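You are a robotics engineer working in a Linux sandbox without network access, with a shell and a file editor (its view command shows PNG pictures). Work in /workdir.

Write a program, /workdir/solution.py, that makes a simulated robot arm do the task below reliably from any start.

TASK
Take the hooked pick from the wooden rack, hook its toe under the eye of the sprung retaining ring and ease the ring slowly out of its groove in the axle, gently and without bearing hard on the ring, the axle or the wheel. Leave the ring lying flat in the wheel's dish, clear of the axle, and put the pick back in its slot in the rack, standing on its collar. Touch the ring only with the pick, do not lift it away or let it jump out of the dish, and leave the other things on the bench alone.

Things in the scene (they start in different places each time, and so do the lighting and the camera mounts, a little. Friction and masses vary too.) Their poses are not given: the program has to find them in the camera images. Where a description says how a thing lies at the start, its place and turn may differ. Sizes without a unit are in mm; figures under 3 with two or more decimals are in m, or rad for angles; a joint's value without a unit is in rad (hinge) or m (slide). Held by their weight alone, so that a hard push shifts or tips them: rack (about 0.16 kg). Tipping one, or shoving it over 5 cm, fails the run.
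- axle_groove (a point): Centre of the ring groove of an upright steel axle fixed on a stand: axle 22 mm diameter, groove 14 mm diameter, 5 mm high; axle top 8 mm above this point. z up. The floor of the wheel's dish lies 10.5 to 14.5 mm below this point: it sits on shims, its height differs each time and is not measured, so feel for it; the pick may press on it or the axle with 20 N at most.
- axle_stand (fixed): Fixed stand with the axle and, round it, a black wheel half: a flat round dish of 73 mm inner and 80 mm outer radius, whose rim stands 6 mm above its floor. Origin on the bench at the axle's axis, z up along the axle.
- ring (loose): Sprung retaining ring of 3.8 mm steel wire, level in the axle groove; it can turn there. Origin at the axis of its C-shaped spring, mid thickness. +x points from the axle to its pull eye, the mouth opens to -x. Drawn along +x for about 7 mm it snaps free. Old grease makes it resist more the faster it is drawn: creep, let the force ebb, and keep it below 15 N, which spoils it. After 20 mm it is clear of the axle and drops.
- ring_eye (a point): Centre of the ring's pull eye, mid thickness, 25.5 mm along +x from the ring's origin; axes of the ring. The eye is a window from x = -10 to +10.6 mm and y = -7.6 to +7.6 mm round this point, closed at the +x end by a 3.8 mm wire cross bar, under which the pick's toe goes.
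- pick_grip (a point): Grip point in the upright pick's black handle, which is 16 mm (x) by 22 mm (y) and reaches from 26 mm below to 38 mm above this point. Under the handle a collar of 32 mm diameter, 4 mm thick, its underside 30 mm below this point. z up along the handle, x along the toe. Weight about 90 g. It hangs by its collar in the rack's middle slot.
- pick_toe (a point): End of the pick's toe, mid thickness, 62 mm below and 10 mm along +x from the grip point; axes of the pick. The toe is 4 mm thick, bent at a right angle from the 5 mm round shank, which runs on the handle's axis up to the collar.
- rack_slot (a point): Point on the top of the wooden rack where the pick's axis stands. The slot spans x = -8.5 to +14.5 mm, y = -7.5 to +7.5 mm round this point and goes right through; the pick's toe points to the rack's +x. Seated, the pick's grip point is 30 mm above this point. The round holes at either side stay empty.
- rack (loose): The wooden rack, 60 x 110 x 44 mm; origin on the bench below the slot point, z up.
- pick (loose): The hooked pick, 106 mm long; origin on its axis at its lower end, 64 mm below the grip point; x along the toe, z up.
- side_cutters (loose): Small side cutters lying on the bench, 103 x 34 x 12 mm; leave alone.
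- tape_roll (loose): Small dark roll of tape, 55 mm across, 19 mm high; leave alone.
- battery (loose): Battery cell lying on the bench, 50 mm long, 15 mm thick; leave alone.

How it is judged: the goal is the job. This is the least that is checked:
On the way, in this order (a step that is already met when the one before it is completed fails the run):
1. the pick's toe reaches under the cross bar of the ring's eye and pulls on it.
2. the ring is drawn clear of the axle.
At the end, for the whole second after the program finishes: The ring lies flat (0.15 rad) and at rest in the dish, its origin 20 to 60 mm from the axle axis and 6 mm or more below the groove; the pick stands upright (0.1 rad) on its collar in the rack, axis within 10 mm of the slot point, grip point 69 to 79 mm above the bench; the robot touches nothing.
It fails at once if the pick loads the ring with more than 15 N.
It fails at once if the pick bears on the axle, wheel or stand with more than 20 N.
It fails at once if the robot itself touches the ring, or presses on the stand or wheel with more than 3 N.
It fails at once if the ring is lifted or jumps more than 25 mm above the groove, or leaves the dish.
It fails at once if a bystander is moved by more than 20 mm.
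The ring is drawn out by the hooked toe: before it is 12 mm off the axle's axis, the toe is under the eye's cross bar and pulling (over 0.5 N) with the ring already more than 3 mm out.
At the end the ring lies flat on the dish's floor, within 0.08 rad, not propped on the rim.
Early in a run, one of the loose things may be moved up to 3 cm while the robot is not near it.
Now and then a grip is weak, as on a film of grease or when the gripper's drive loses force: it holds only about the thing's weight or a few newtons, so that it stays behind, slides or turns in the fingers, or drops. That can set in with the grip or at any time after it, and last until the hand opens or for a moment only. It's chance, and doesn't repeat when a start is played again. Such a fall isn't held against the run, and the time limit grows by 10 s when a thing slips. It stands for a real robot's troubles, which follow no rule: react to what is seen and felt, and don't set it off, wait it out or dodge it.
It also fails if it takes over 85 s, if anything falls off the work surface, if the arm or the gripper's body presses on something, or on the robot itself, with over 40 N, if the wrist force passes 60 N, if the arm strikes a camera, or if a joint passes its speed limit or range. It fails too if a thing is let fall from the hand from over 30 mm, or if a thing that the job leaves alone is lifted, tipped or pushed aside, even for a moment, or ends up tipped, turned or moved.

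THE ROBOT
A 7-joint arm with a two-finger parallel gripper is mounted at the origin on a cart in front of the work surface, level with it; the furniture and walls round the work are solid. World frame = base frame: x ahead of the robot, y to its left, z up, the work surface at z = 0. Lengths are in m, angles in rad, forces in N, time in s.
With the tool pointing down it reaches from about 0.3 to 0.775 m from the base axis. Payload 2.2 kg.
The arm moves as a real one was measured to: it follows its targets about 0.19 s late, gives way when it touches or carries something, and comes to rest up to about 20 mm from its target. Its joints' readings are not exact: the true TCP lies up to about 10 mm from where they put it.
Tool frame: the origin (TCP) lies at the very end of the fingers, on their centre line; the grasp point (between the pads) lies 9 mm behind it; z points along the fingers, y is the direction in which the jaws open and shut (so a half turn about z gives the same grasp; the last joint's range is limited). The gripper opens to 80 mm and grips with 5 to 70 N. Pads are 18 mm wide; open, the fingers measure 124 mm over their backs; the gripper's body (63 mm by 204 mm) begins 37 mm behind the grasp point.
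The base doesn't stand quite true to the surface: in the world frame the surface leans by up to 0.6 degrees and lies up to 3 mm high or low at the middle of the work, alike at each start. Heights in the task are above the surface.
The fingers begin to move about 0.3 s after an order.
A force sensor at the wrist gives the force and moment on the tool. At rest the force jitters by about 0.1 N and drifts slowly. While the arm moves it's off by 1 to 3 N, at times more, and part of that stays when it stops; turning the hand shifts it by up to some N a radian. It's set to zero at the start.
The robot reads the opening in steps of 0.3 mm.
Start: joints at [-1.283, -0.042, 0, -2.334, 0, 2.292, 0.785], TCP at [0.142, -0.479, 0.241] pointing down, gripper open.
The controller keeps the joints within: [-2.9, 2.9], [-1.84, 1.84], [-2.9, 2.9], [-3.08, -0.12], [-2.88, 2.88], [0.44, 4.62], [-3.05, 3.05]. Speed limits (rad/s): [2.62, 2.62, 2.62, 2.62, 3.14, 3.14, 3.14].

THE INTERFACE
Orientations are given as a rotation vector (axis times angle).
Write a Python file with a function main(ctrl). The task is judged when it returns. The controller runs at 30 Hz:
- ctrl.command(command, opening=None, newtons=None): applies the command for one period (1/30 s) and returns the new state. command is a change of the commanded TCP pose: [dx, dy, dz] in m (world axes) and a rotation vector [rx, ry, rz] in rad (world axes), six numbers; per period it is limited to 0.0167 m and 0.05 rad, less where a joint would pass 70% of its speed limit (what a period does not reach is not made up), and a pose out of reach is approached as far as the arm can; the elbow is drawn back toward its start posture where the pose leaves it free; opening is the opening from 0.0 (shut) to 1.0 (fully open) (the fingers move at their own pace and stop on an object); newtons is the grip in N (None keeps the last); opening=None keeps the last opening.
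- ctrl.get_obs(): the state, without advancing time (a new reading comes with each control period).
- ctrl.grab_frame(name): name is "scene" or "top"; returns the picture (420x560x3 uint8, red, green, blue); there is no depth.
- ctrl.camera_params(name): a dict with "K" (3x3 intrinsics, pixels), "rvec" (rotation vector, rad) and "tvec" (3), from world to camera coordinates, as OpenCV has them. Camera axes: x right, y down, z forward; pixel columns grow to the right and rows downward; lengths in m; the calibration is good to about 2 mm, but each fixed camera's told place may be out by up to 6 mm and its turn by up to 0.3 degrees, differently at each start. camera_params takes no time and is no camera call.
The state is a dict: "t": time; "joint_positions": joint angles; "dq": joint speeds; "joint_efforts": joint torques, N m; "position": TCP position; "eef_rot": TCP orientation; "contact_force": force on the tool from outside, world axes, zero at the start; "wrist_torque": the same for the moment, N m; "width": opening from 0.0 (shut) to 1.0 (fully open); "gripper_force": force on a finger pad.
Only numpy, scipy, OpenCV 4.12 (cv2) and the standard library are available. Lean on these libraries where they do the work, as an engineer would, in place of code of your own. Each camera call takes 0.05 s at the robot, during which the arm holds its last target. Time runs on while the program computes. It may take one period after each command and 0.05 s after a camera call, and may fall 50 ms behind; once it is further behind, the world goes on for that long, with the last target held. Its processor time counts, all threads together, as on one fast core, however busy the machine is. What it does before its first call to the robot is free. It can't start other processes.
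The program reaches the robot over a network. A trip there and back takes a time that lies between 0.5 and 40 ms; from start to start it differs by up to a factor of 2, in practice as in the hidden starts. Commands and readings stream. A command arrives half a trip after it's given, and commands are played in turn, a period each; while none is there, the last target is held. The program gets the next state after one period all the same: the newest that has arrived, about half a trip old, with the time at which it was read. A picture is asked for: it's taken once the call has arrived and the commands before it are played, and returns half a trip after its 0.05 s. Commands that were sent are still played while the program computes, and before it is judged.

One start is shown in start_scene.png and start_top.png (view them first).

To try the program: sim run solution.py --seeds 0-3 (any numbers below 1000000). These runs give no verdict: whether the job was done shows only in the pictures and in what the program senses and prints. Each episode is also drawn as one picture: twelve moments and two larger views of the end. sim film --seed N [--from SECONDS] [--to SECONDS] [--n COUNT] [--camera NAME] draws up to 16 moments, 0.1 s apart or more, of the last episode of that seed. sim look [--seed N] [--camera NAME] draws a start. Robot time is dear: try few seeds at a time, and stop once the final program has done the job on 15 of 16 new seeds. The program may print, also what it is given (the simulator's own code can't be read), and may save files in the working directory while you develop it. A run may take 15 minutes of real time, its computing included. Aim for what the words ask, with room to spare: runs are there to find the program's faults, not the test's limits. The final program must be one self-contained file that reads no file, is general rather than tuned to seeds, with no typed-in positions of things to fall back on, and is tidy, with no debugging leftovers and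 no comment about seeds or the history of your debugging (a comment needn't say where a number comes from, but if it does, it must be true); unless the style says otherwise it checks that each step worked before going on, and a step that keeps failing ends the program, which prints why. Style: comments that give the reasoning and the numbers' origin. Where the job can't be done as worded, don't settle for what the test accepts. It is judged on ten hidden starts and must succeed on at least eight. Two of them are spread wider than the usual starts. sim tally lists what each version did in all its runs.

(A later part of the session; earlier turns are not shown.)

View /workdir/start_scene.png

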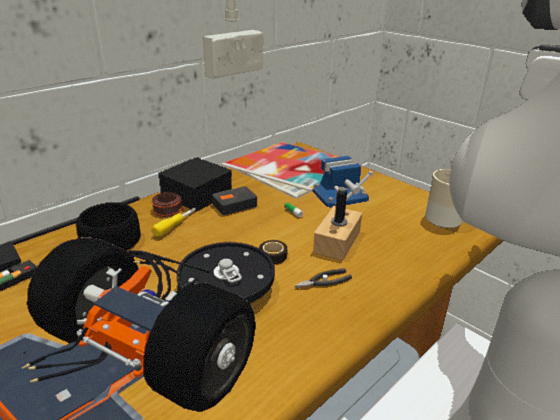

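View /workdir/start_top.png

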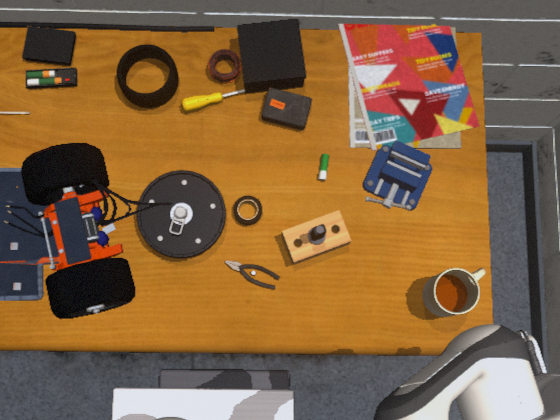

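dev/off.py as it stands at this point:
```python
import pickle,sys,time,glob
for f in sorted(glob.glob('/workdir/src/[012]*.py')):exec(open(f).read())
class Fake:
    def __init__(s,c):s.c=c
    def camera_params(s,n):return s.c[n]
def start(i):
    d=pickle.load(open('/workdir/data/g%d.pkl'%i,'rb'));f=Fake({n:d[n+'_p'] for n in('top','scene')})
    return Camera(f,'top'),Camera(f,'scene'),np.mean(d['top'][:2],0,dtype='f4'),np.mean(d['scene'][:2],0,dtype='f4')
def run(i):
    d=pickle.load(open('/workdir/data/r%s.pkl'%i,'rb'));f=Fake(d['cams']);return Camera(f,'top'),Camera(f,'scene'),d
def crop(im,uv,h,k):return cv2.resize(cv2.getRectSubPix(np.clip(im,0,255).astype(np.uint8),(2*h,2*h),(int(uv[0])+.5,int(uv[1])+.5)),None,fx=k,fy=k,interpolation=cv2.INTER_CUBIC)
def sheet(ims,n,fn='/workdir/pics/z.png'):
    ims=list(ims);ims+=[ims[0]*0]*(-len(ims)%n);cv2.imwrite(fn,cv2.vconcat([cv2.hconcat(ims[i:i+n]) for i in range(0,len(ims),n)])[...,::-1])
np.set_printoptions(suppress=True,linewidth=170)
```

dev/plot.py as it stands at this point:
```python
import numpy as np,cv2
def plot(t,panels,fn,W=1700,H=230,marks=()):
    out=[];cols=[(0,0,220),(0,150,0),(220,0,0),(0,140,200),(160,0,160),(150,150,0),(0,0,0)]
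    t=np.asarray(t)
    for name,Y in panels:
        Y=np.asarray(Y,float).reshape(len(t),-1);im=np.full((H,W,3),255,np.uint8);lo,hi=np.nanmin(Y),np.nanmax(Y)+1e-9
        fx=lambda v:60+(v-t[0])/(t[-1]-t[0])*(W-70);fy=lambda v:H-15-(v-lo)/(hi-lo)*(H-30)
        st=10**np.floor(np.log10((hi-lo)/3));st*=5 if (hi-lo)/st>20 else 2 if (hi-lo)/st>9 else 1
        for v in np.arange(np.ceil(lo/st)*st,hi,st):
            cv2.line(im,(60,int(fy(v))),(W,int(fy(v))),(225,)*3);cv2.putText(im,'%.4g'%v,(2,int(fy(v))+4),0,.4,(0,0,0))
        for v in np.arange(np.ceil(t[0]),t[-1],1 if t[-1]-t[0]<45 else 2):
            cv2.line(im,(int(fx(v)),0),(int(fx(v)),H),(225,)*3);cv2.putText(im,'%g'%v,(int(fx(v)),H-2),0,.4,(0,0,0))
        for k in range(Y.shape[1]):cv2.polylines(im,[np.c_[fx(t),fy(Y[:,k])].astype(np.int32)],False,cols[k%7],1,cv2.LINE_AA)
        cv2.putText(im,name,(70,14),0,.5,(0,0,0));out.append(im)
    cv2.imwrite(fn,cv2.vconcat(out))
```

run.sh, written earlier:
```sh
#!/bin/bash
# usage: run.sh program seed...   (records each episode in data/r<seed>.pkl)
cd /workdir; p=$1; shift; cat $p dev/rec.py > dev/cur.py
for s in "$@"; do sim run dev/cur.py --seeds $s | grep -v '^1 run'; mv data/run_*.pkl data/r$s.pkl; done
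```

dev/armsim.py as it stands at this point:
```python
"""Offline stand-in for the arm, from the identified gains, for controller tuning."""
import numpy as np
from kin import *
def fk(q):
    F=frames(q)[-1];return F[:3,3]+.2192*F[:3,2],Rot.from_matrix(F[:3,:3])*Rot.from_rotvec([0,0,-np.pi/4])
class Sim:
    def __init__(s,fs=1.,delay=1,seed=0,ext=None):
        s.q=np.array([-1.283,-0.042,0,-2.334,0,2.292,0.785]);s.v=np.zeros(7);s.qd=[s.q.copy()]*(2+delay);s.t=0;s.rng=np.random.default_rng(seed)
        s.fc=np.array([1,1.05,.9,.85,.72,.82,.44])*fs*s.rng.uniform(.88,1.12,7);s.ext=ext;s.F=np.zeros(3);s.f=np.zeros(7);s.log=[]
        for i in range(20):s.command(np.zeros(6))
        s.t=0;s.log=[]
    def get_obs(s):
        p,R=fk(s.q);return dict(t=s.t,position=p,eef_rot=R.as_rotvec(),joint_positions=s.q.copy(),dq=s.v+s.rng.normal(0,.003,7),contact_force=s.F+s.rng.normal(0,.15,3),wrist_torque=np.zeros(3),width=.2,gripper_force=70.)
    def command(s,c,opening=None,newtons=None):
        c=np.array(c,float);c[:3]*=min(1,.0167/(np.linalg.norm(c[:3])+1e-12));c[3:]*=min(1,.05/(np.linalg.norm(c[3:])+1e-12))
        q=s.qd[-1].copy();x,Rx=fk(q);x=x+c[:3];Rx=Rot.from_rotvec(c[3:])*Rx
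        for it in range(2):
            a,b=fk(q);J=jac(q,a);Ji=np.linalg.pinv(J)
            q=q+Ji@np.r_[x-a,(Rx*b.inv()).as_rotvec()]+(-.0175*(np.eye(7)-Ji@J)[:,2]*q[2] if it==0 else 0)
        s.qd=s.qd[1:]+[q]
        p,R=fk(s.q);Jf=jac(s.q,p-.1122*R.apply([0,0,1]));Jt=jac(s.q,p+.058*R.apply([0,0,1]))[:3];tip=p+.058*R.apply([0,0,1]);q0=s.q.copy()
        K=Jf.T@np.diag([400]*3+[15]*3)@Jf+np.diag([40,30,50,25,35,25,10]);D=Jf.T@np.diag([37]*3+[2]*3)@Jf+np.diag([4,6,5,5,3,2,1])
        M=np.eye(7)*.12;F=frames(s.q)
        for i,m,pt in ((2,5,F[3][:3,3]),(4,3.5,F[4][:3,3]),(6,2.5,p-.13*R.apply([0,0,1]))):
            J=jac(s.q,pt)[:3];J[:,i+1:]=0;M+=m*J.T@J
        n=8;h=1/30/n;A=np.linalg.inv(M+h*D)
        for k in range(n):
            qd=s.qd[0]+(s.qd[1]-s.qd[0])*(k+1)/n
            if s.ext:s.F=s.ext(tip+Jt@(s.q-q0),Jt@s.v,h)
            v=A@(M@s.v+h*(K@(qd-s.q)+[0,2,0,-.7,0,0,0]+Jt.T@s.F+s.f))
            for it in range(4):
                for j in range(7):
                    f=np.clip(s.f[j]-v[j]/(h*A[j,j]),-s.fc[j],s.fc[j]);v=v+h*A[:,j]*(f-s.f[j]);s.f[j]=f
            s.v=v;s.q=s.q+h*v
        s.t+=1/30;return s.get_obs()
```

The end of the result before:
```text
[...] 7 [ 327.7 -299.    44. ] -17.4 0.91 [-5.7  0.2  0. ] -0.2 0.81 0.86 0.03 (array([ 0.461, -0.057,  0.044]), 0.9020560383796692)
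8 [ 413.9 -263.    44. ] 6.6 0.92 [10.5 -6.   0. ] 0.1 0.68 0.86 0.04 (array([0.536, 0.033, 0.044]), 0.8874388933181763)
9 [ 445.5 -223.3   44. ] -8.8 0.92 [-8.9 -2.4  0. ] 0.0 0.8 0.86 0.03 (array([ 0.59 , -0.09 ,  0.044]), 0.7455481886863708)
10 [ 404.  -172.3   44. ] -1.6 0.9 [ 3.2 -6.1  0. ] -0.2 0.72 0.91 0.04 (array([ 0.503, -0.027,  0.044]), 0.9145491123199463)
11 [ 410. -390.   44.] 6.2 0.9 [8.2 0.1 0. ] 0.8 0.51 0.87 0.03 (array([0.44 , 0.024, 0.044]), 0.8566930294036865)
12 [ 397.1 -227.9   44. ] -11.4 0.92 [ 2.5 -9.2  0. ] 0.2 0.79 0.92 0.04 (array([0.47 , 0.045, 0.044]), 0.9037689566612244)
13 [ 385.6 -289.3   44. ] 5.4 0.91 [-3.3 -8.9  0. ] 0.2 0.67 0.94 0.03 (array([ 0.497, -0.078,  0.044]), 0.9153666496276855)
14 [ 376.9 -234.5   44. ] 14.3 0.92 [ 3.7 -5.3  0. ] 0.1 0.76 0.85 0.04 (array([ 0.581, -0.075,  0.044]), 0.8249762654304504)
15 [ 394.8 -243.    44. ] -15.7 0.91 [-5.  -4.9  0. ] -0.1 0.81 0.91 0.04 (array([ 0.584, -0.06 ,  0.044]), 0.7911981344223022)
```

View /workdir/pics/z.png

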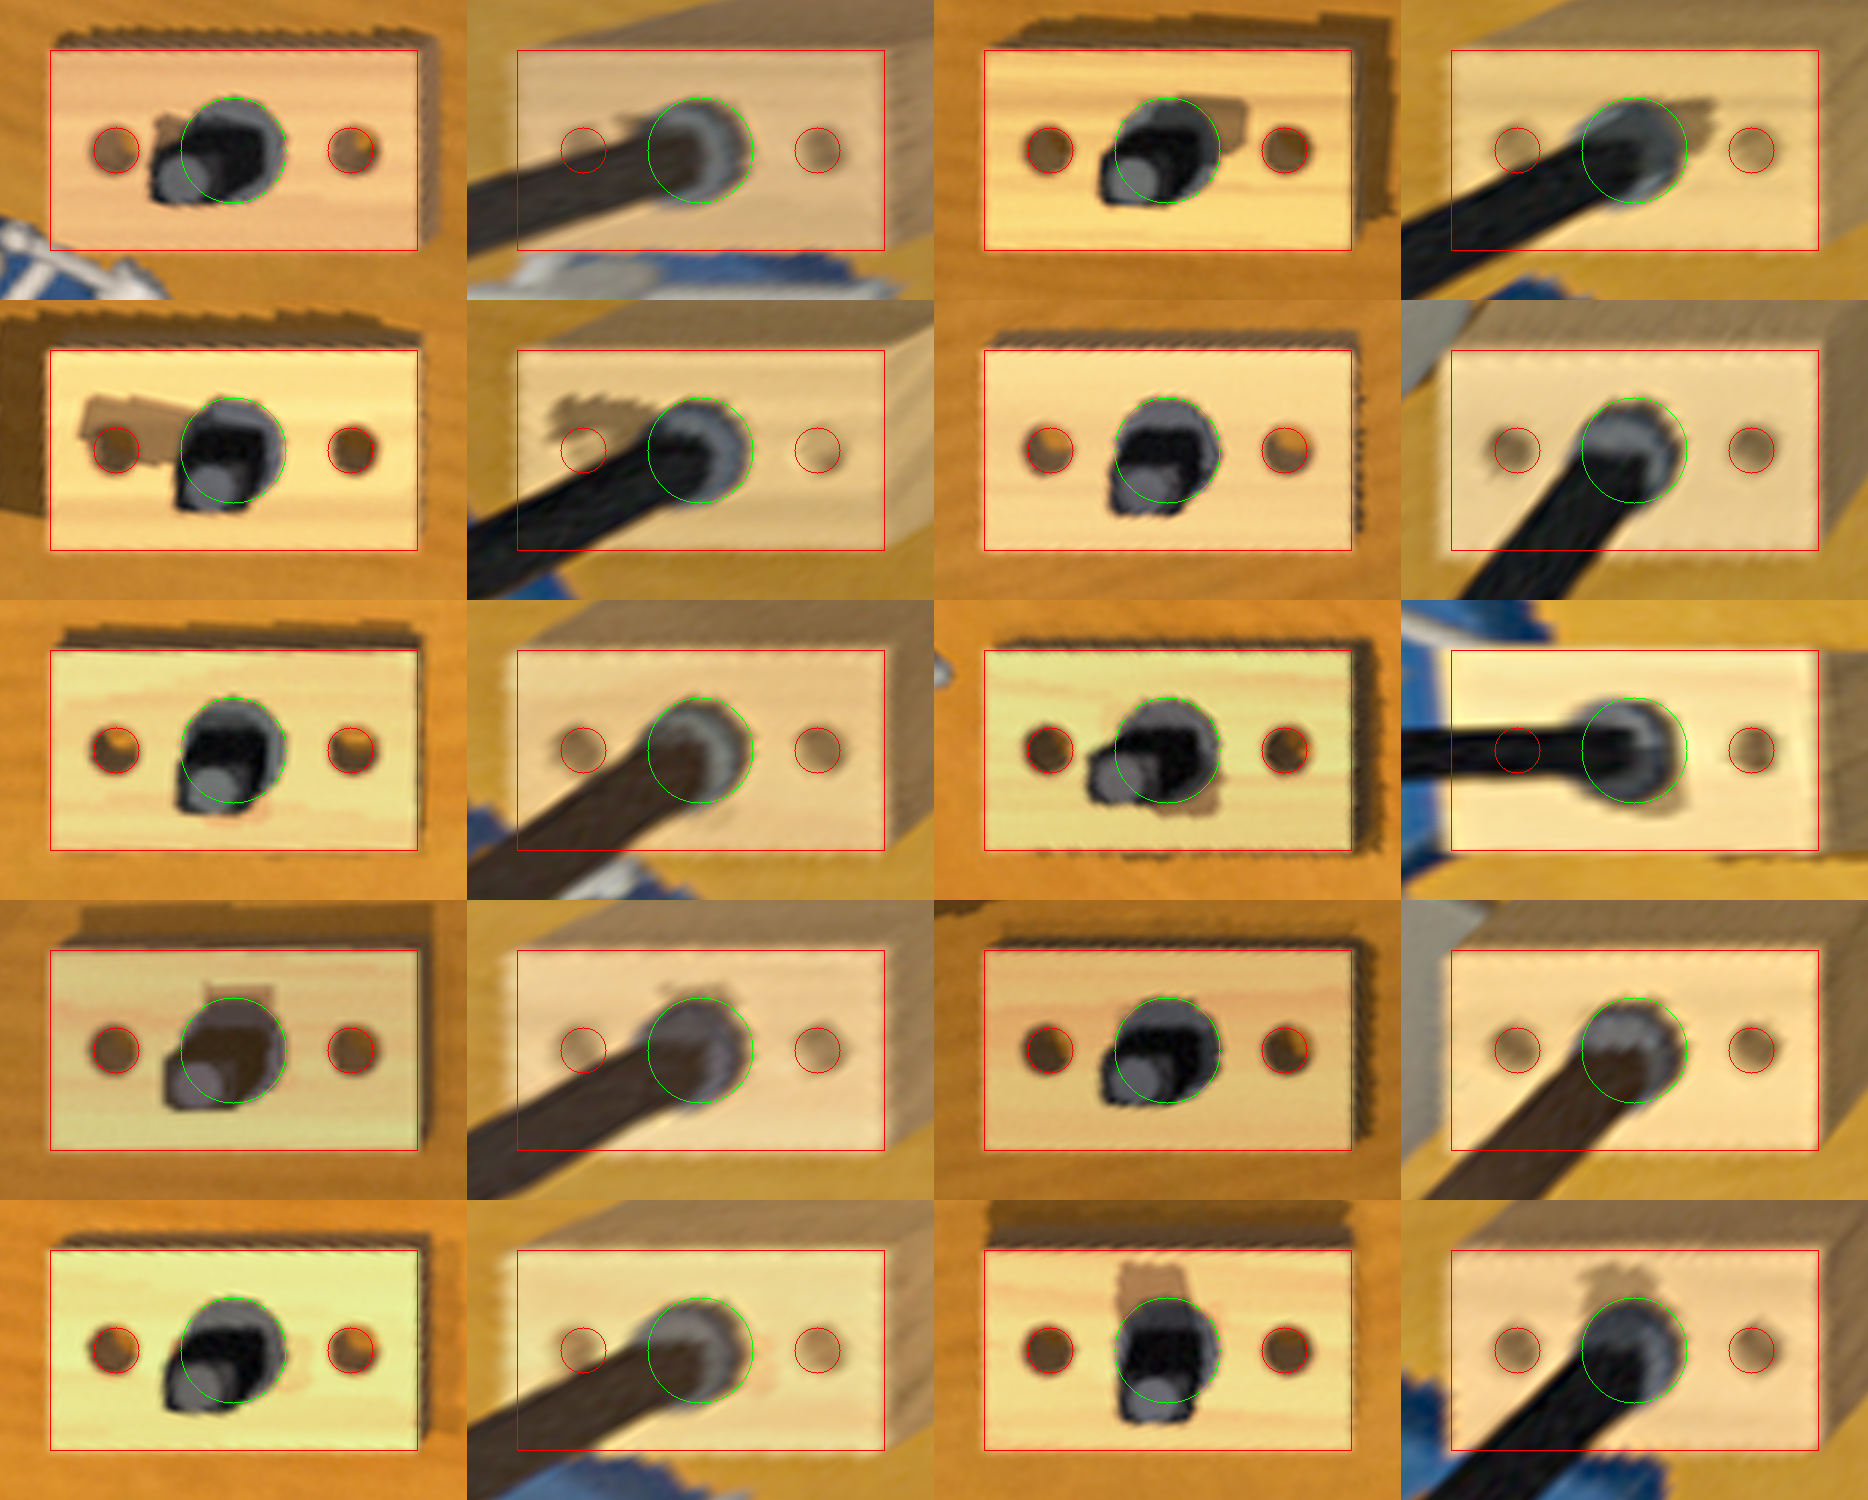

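```bash
cd /workdir; cat > dev/ex2_body.py <<'E'
def main(ctrl):
    arm=Arm(ctrl);top,side=Camera(ctrl,'top'),Camera(ctrl,'scene')
    a,b=top.grab(2),side.grab(2)
    r,yaw,sc=find_rack(top,a,WORK_CENTRE,WORK_HALF,np.arange(-12,12)*np.pi/24)
    rs,ys,_=find_rack(side,b,r,.05,yaw+np.arange(-4,5)*.08);hub,_=find_hub(top,a)
    R=hand_down(yaw)
    arm.move(r+.115*UP,R,.3);arm.settle()
    d,sc=find_wrist(top,top.grab(),arm.obs['joint_positions']);r2,y2,s2=find_rack(side,side.grab(),rs,.04,ys+np.arange(-4,5)*.08)
    print(arm.time,'wrist',(d*1e3).round(1),sc,'rack moved',((r2-rs)*1e3).round(1),y2-ys,s2)
    p=r-d+r2-rs;arm.opening=.6
    arm.move(p+.07*UP);arm.move(p+.042*UP,speed=.06);arm.settle();arm.tare()
    ok=arm.feel(-UP,.03,.012,2.5);touch=arm.pos.copy();print(arm.time,'palm',ok,(touch-p)*1e3)
    arm.move(arm.goal+.002*UP);arm.settle();side.grab();arm.tare()
    arm.opening=0;arm.wait(1.2);side.grab();g=arm.pos.copy();print(arm.time,'grip',arm.obs['width']*80,arm.obs['gripper_force'],arm.force,(g-touch)*1e3)
    arm.move(g+.04*UP,speed=.05);arm.settle();side.grab(2);print('lifted',arm.force)
    arm.move(g+.08*UP);h=hub-d+[0,.045,0];h[2]=g[2]+.08;arm.move(h,hand_down(0));arm.settle();side.grab()
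    arm.move(h-.07*UP);arm.settle();arm.tare();side.grab()
    ok=arm.feel(-UP,.04,.012,2.5);print(arm.time,'floor',ok,arm.pos-g);arm.wait(.3);side.grab(2)
    arm.move(arm.goal+.03*UP);arm.move(arm.goal+[-.022,-.045,0]);arm.settle();side.grab(2)
    arm.move(h);arm.move(g+.08*UP,R);arm.move(g+.04*UP);arm.settle();side.grab(2);arm.tare()
    ok=arm.feel(-UP,.05,.015,2.5);print(arm.time,'seat',ok,(arm.pos-g)*1e3)
    arm.opening=.6;arm.wait(.8);arm.move(arm.goal+.08*UP);side.grab()
E
cat src/[012]*.py dev/ex2_body.py > dev/ex2.py; dev/run.sh dev/ex2.py 0 1 2
cat > dev/pl.py <<'E'
from off import *
from plot import plot
T,S,d=run(sys.argv[1]);O=d['obs']
if len(sys.argv)>2:O=[o for o in O if float(sys.argv[2])<o[0]['t']<float(sys.argv[3])]
t=[o[0]['t'] for o in O];p=np.array([o[0]['position']+Rotation.from_rotvec(o[0]['eef_rot']).apply(o[2]) for o in O]);g=np.array([o[1] for o in O])
plot(t,[('pos',(p-p[len(p)//2])*1e3),('goal-pos',np.clip(g-p,-.008,.008)*1e3),('sent-tcp',np.clip([o[3]-o[0]['position'] for o in O],-.04,.04)*1e3),('F',[o[0]['contact_force']-o[4] for o in O]),('T',[o[0]['wrist_torque'] for o in O]),('width mm, grip N',[[min(o[0]['width']*80,25),o[0]['gripper_force']/3] for o in O])],'/workdir/pics/p.png')
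E
python3 dev/pl.py 1
cat > dev/t2.py <<'E'
from off import *
ims=[]
for s in (0,1,2):
  T,S,d=run(s);P=[p for p in d['pics'] if p[0]=='scene']
  for k in (3,4,5,9,11,13):
    n,o,im=P[k];ims.append(crop(im,S.proj(o['position']-.035*UP) if 0 else S.project(o['position']-.035*UP),32,5))
sheet(ims,6)
E
python3 dev/t2.py
```

View /workdir/pics/p.png

View /workdir/pics/z.png

```text
seed 0: ran (31.83 s, 0.33 s of it while the program computed)
  peaks (forces smoothed over 0.04 s; joint_speed as a share of its limit): {'wrist_N': 13.57, 'joint_speed': 0.32}
  printed:
    4.8583 wrist [3.8 2.2 0. ] 0.806076169013977 rack moved [22.7 -6.1  0. ] 0.058157914765150864 0.2595464289188385
    8.125 palm True [-0.17026322  0.11479997 29.1093583 ]
    9.8167 grip 15.725714285714288 66.58703780096403 [-0.02046682  0.30275594  1.46181582] [0.51919338 0.43076329 2.58015958]
    lifted [-0.53375873 -0.35295842 -1.26371689]
    18.35 floor True [0.11872735 0.28778514 0.0175807 ]
    28.6667 seat True [-0.17885346  0.17073362  0.08101691]
seed 0 drawn, picture: /workdir/pics/film_20_0.png
seed 1: ran (34.43 s, 0.26 s of it while the program computed)
  peaks (forces smoothed over 0.04 s; joint_speed as a share of its limit): {'wrist_N': 8.46, 'joint_speed': 0.32}
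  printed:
    4.1417 wrist [-3.7  8.4  0. ] 0.8028273582458496 rack moved [  2.2 -32.4   0. ] -0.006397381342181388 0.39374029636383057
    8.925 palm False [-0.01475589 -0.07998152 12.32347883]
    10.5833 grip 0.3418633540372671 0.0 [ 0.09111771  0.25665552 -0.06576668] [ 0.64157525 -0.32137387  1.86446483]
    lifted [ 0.44023547 -0.27966732 -0.15987273]
    20.4583 floor True [ 0.07054735  0.40246254 -0.0213384 ]
    31.3083 seat True [-0.07710993  0.05129928 -6.50507802]
seed 1 drawn, picture: /workdir/pics/film_21_1.png
seed 2: ran (31.45 s, 0.23 s of it while the program computed)
  peaks (forces smoothed over 0.04 s; joint_speed as a share of its limit): {'wrist_N': 17.48, 'joint_speed': 0.29}
  printed:
    4.25 wrist [4.4 2.6 0. ] 0.8785178065299988 rack moved [0. 0. 0.] 0.002443157532921847 0.5835736989974976
    7.8 palm True [ 0.53186439 -0.58928911 28.27997252]
    9.4667 grip 15.383850931677019 69.89654660224915 [ 0.12512727 -0.1288181   0.54725948] [-0.0054425   0.41625542  2.10241654]
    lifted [ 0.216154   -0.27214769 -0.87698906]
    17.9167 floor True [0.10255331 0.24732934 0.01896475]
    28.325 seat True [-0.2392297  -0.15268503  0.0832965 ]
seed 2 drawn, picture: /workdir/pics/film_22_2.png
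```

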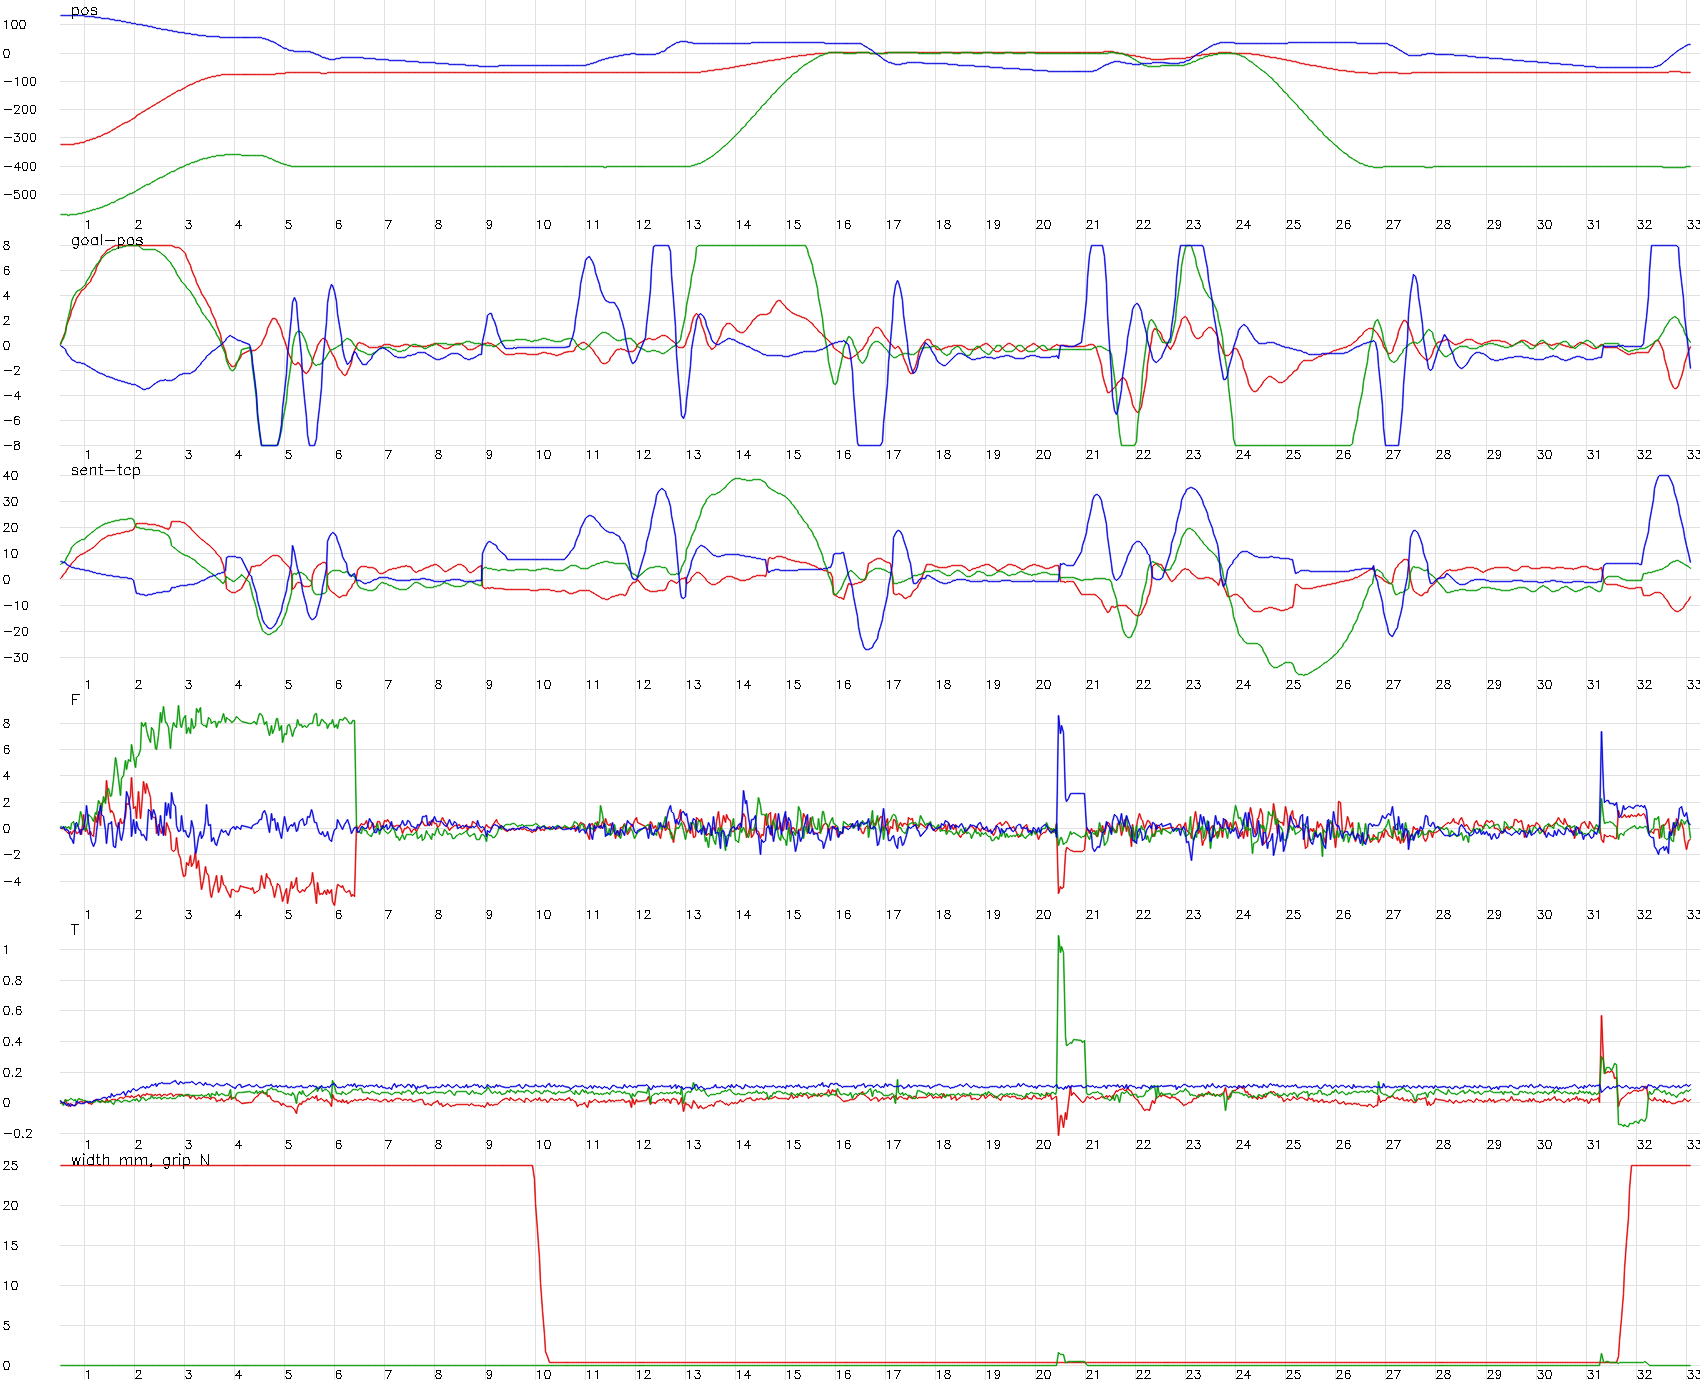

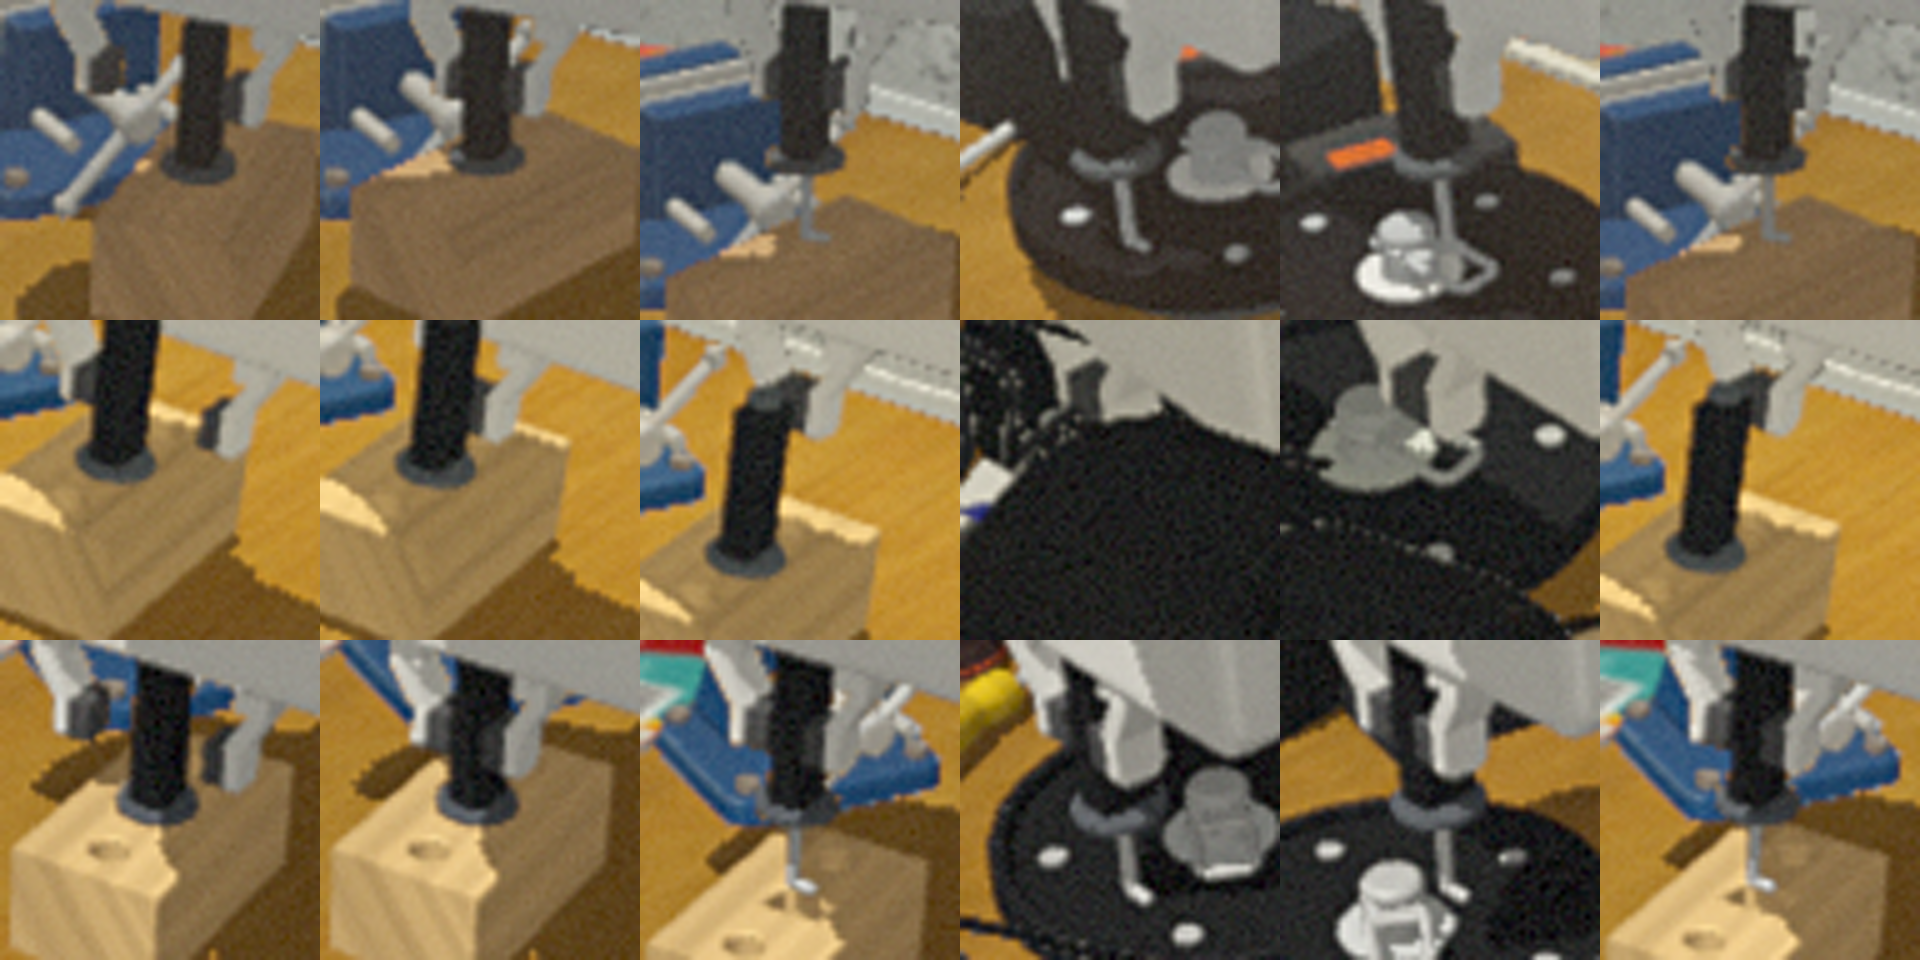

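```bash
cd /workdir; sed -i 's/def __init__(s,fs=1.,delay=1,seed=0,ext=None):/def __init__(s,fs=1.,delay=1,seed=0,ext=None,ms=1.,arm=.12,ds=1.):\n        s.ms,s.arm,s.ds=ms,arm,ds/; s/M=np.eye(7)\*.12/M=np.eye(7)*s.arm/; s/M+=m\*J.T@J/M+=s.ms*m*J.T@J/; s/n=8;h=1\/30\/n;/D=D*s.ds;n=8;h=1\/30\/n;/' dev/armsim.py
cat > dev/fit2.py <<'E'
from off import *
from armsim import Sim
T,S,d=run(2);O=d['obs']
# closed-loop replay of the recorded goals through the offline model
def sim(kw):
    a=Arm(Sim(**kw));R=Rotation.from_rotvec(O[130][0]['eef_rot']);R0=a.rot;w=(R*R0.inv()).as_rotvec();out=[]
    for i,o in enumerate(O[:820]):
        s=min(1,i/95);s=s*s*(3-2*s);a.step(o[1],Rotation.from_rotvec(w*s)*R0);out.append(a.pos-o[0]['position'])
    t=np.array([o[0]['t'] for o in O[:820]]);k=(t>4.5)&~((t>7.6)&(t<10.5))&~((t>17.7)&(t<18.8))
    return kw,(np.sqrt(np.mean(np.array(out)[k]**2,0))*1e3).round(2)
from multiprocessing import Pool
for r in Pool(4).map(sim,[dict(delay=dl,ms=ms,arm=ar,ds=ds) for dl in(0,1,2) for ms,ar in((1,.12),(1.4,.2),(1.9,.3)) for ds in (.8,1)]):print(r)
E
OMP_NUM_THREADS=1 python3 dev/fit2.py; python3 dev/pl.py 2 3.5 30
```

View /workdir/pics/p.png

```text
({'delay': 0, 'ms': 1, 'arm': 0.12, 'ds': 0.8}, array([2.17, 3.54, 4.07]))
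({'delay': 0, 'ms': 1, 'arm': 0.12, 'ds': 1}, array([1.79, 2.61, 3.81]))
({'delay': 0, 'ms': 1.4, 'arm': 0.2, 'ds': 0.8}, array([2.19, 3.48, 3.96]))
({'delay': 0, 'ms': 1.4, 'arm': 0.2, 'ds': 1}, array([1.75, 2.52, 3.64]))
({'delay': 0, 'ms': 1.9, 'arm': 0.3, 'ds': 0.8}, array([2.28, 3.59, 4.06]))
({'delay': 0, 'ms': 1.9, 'arm': 0.3, 'ds': 1}, array([1.83, 2.57, 3.75]))
({'delay': 1, 'ms': 1, 'arm': 0.12, 'ds': 0.8}, array([1.74, 2.08, 3.76]))
({'delay': 1, 'ms': 1, 'arm': 0.12, 'ds': 1}, array([1.41, 1.46, 3.5 ]))
({'delay': 1, 'ms': 1.4, 'arm': 0.2, 'ds': 0.8}, array([1.73, 2.03, 3.68]))
({'delay': 1, 'ms': 1.4, 'arm': 0.2, 'ds': 1}, array([1.41, 1.4 , 3.44]))
({'delay': 1, 'ms': 1.9, 'arm': 0.3, 'ds': 0.8}, array([1.79, 2.32, 4.24]))
({'delay': 1, 'ms': 1.9, 'arm': 0.3, 'ds': 1}, array([1.5 , 1.62, 3.88]))
({'delay': 2, 'ms': 1, 'arm': 0.12, 'ds': 0.8}, array([1.38, 1.03, 3.47]))
({'delay': 2, 'ms': 1, 'arm': 0.12, 'ds': 1}, array([1.11, 0.66, 3.31]))
({'delay': 2, 'ms': 1.4, 'arm': 0.2, 'ds': 0.8}, array([1.42, 1.32, 3.8 ]))
({'delay': 2, 'ms': 1.4, 'arm': 0.2, 'ds': 1}, array([1.2 , 0.99, 3.56]))
({'delay': 2, 'ms': 1.9, 'arm': 0.3, 'ds': 0.8}, array([1.61, 2.14, 4.83]))
({'delay': 2, 'ms': 1.9, 'arm': 0.3, 'ds': 1}, array([1.31, 1.79, 4.48]))
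```

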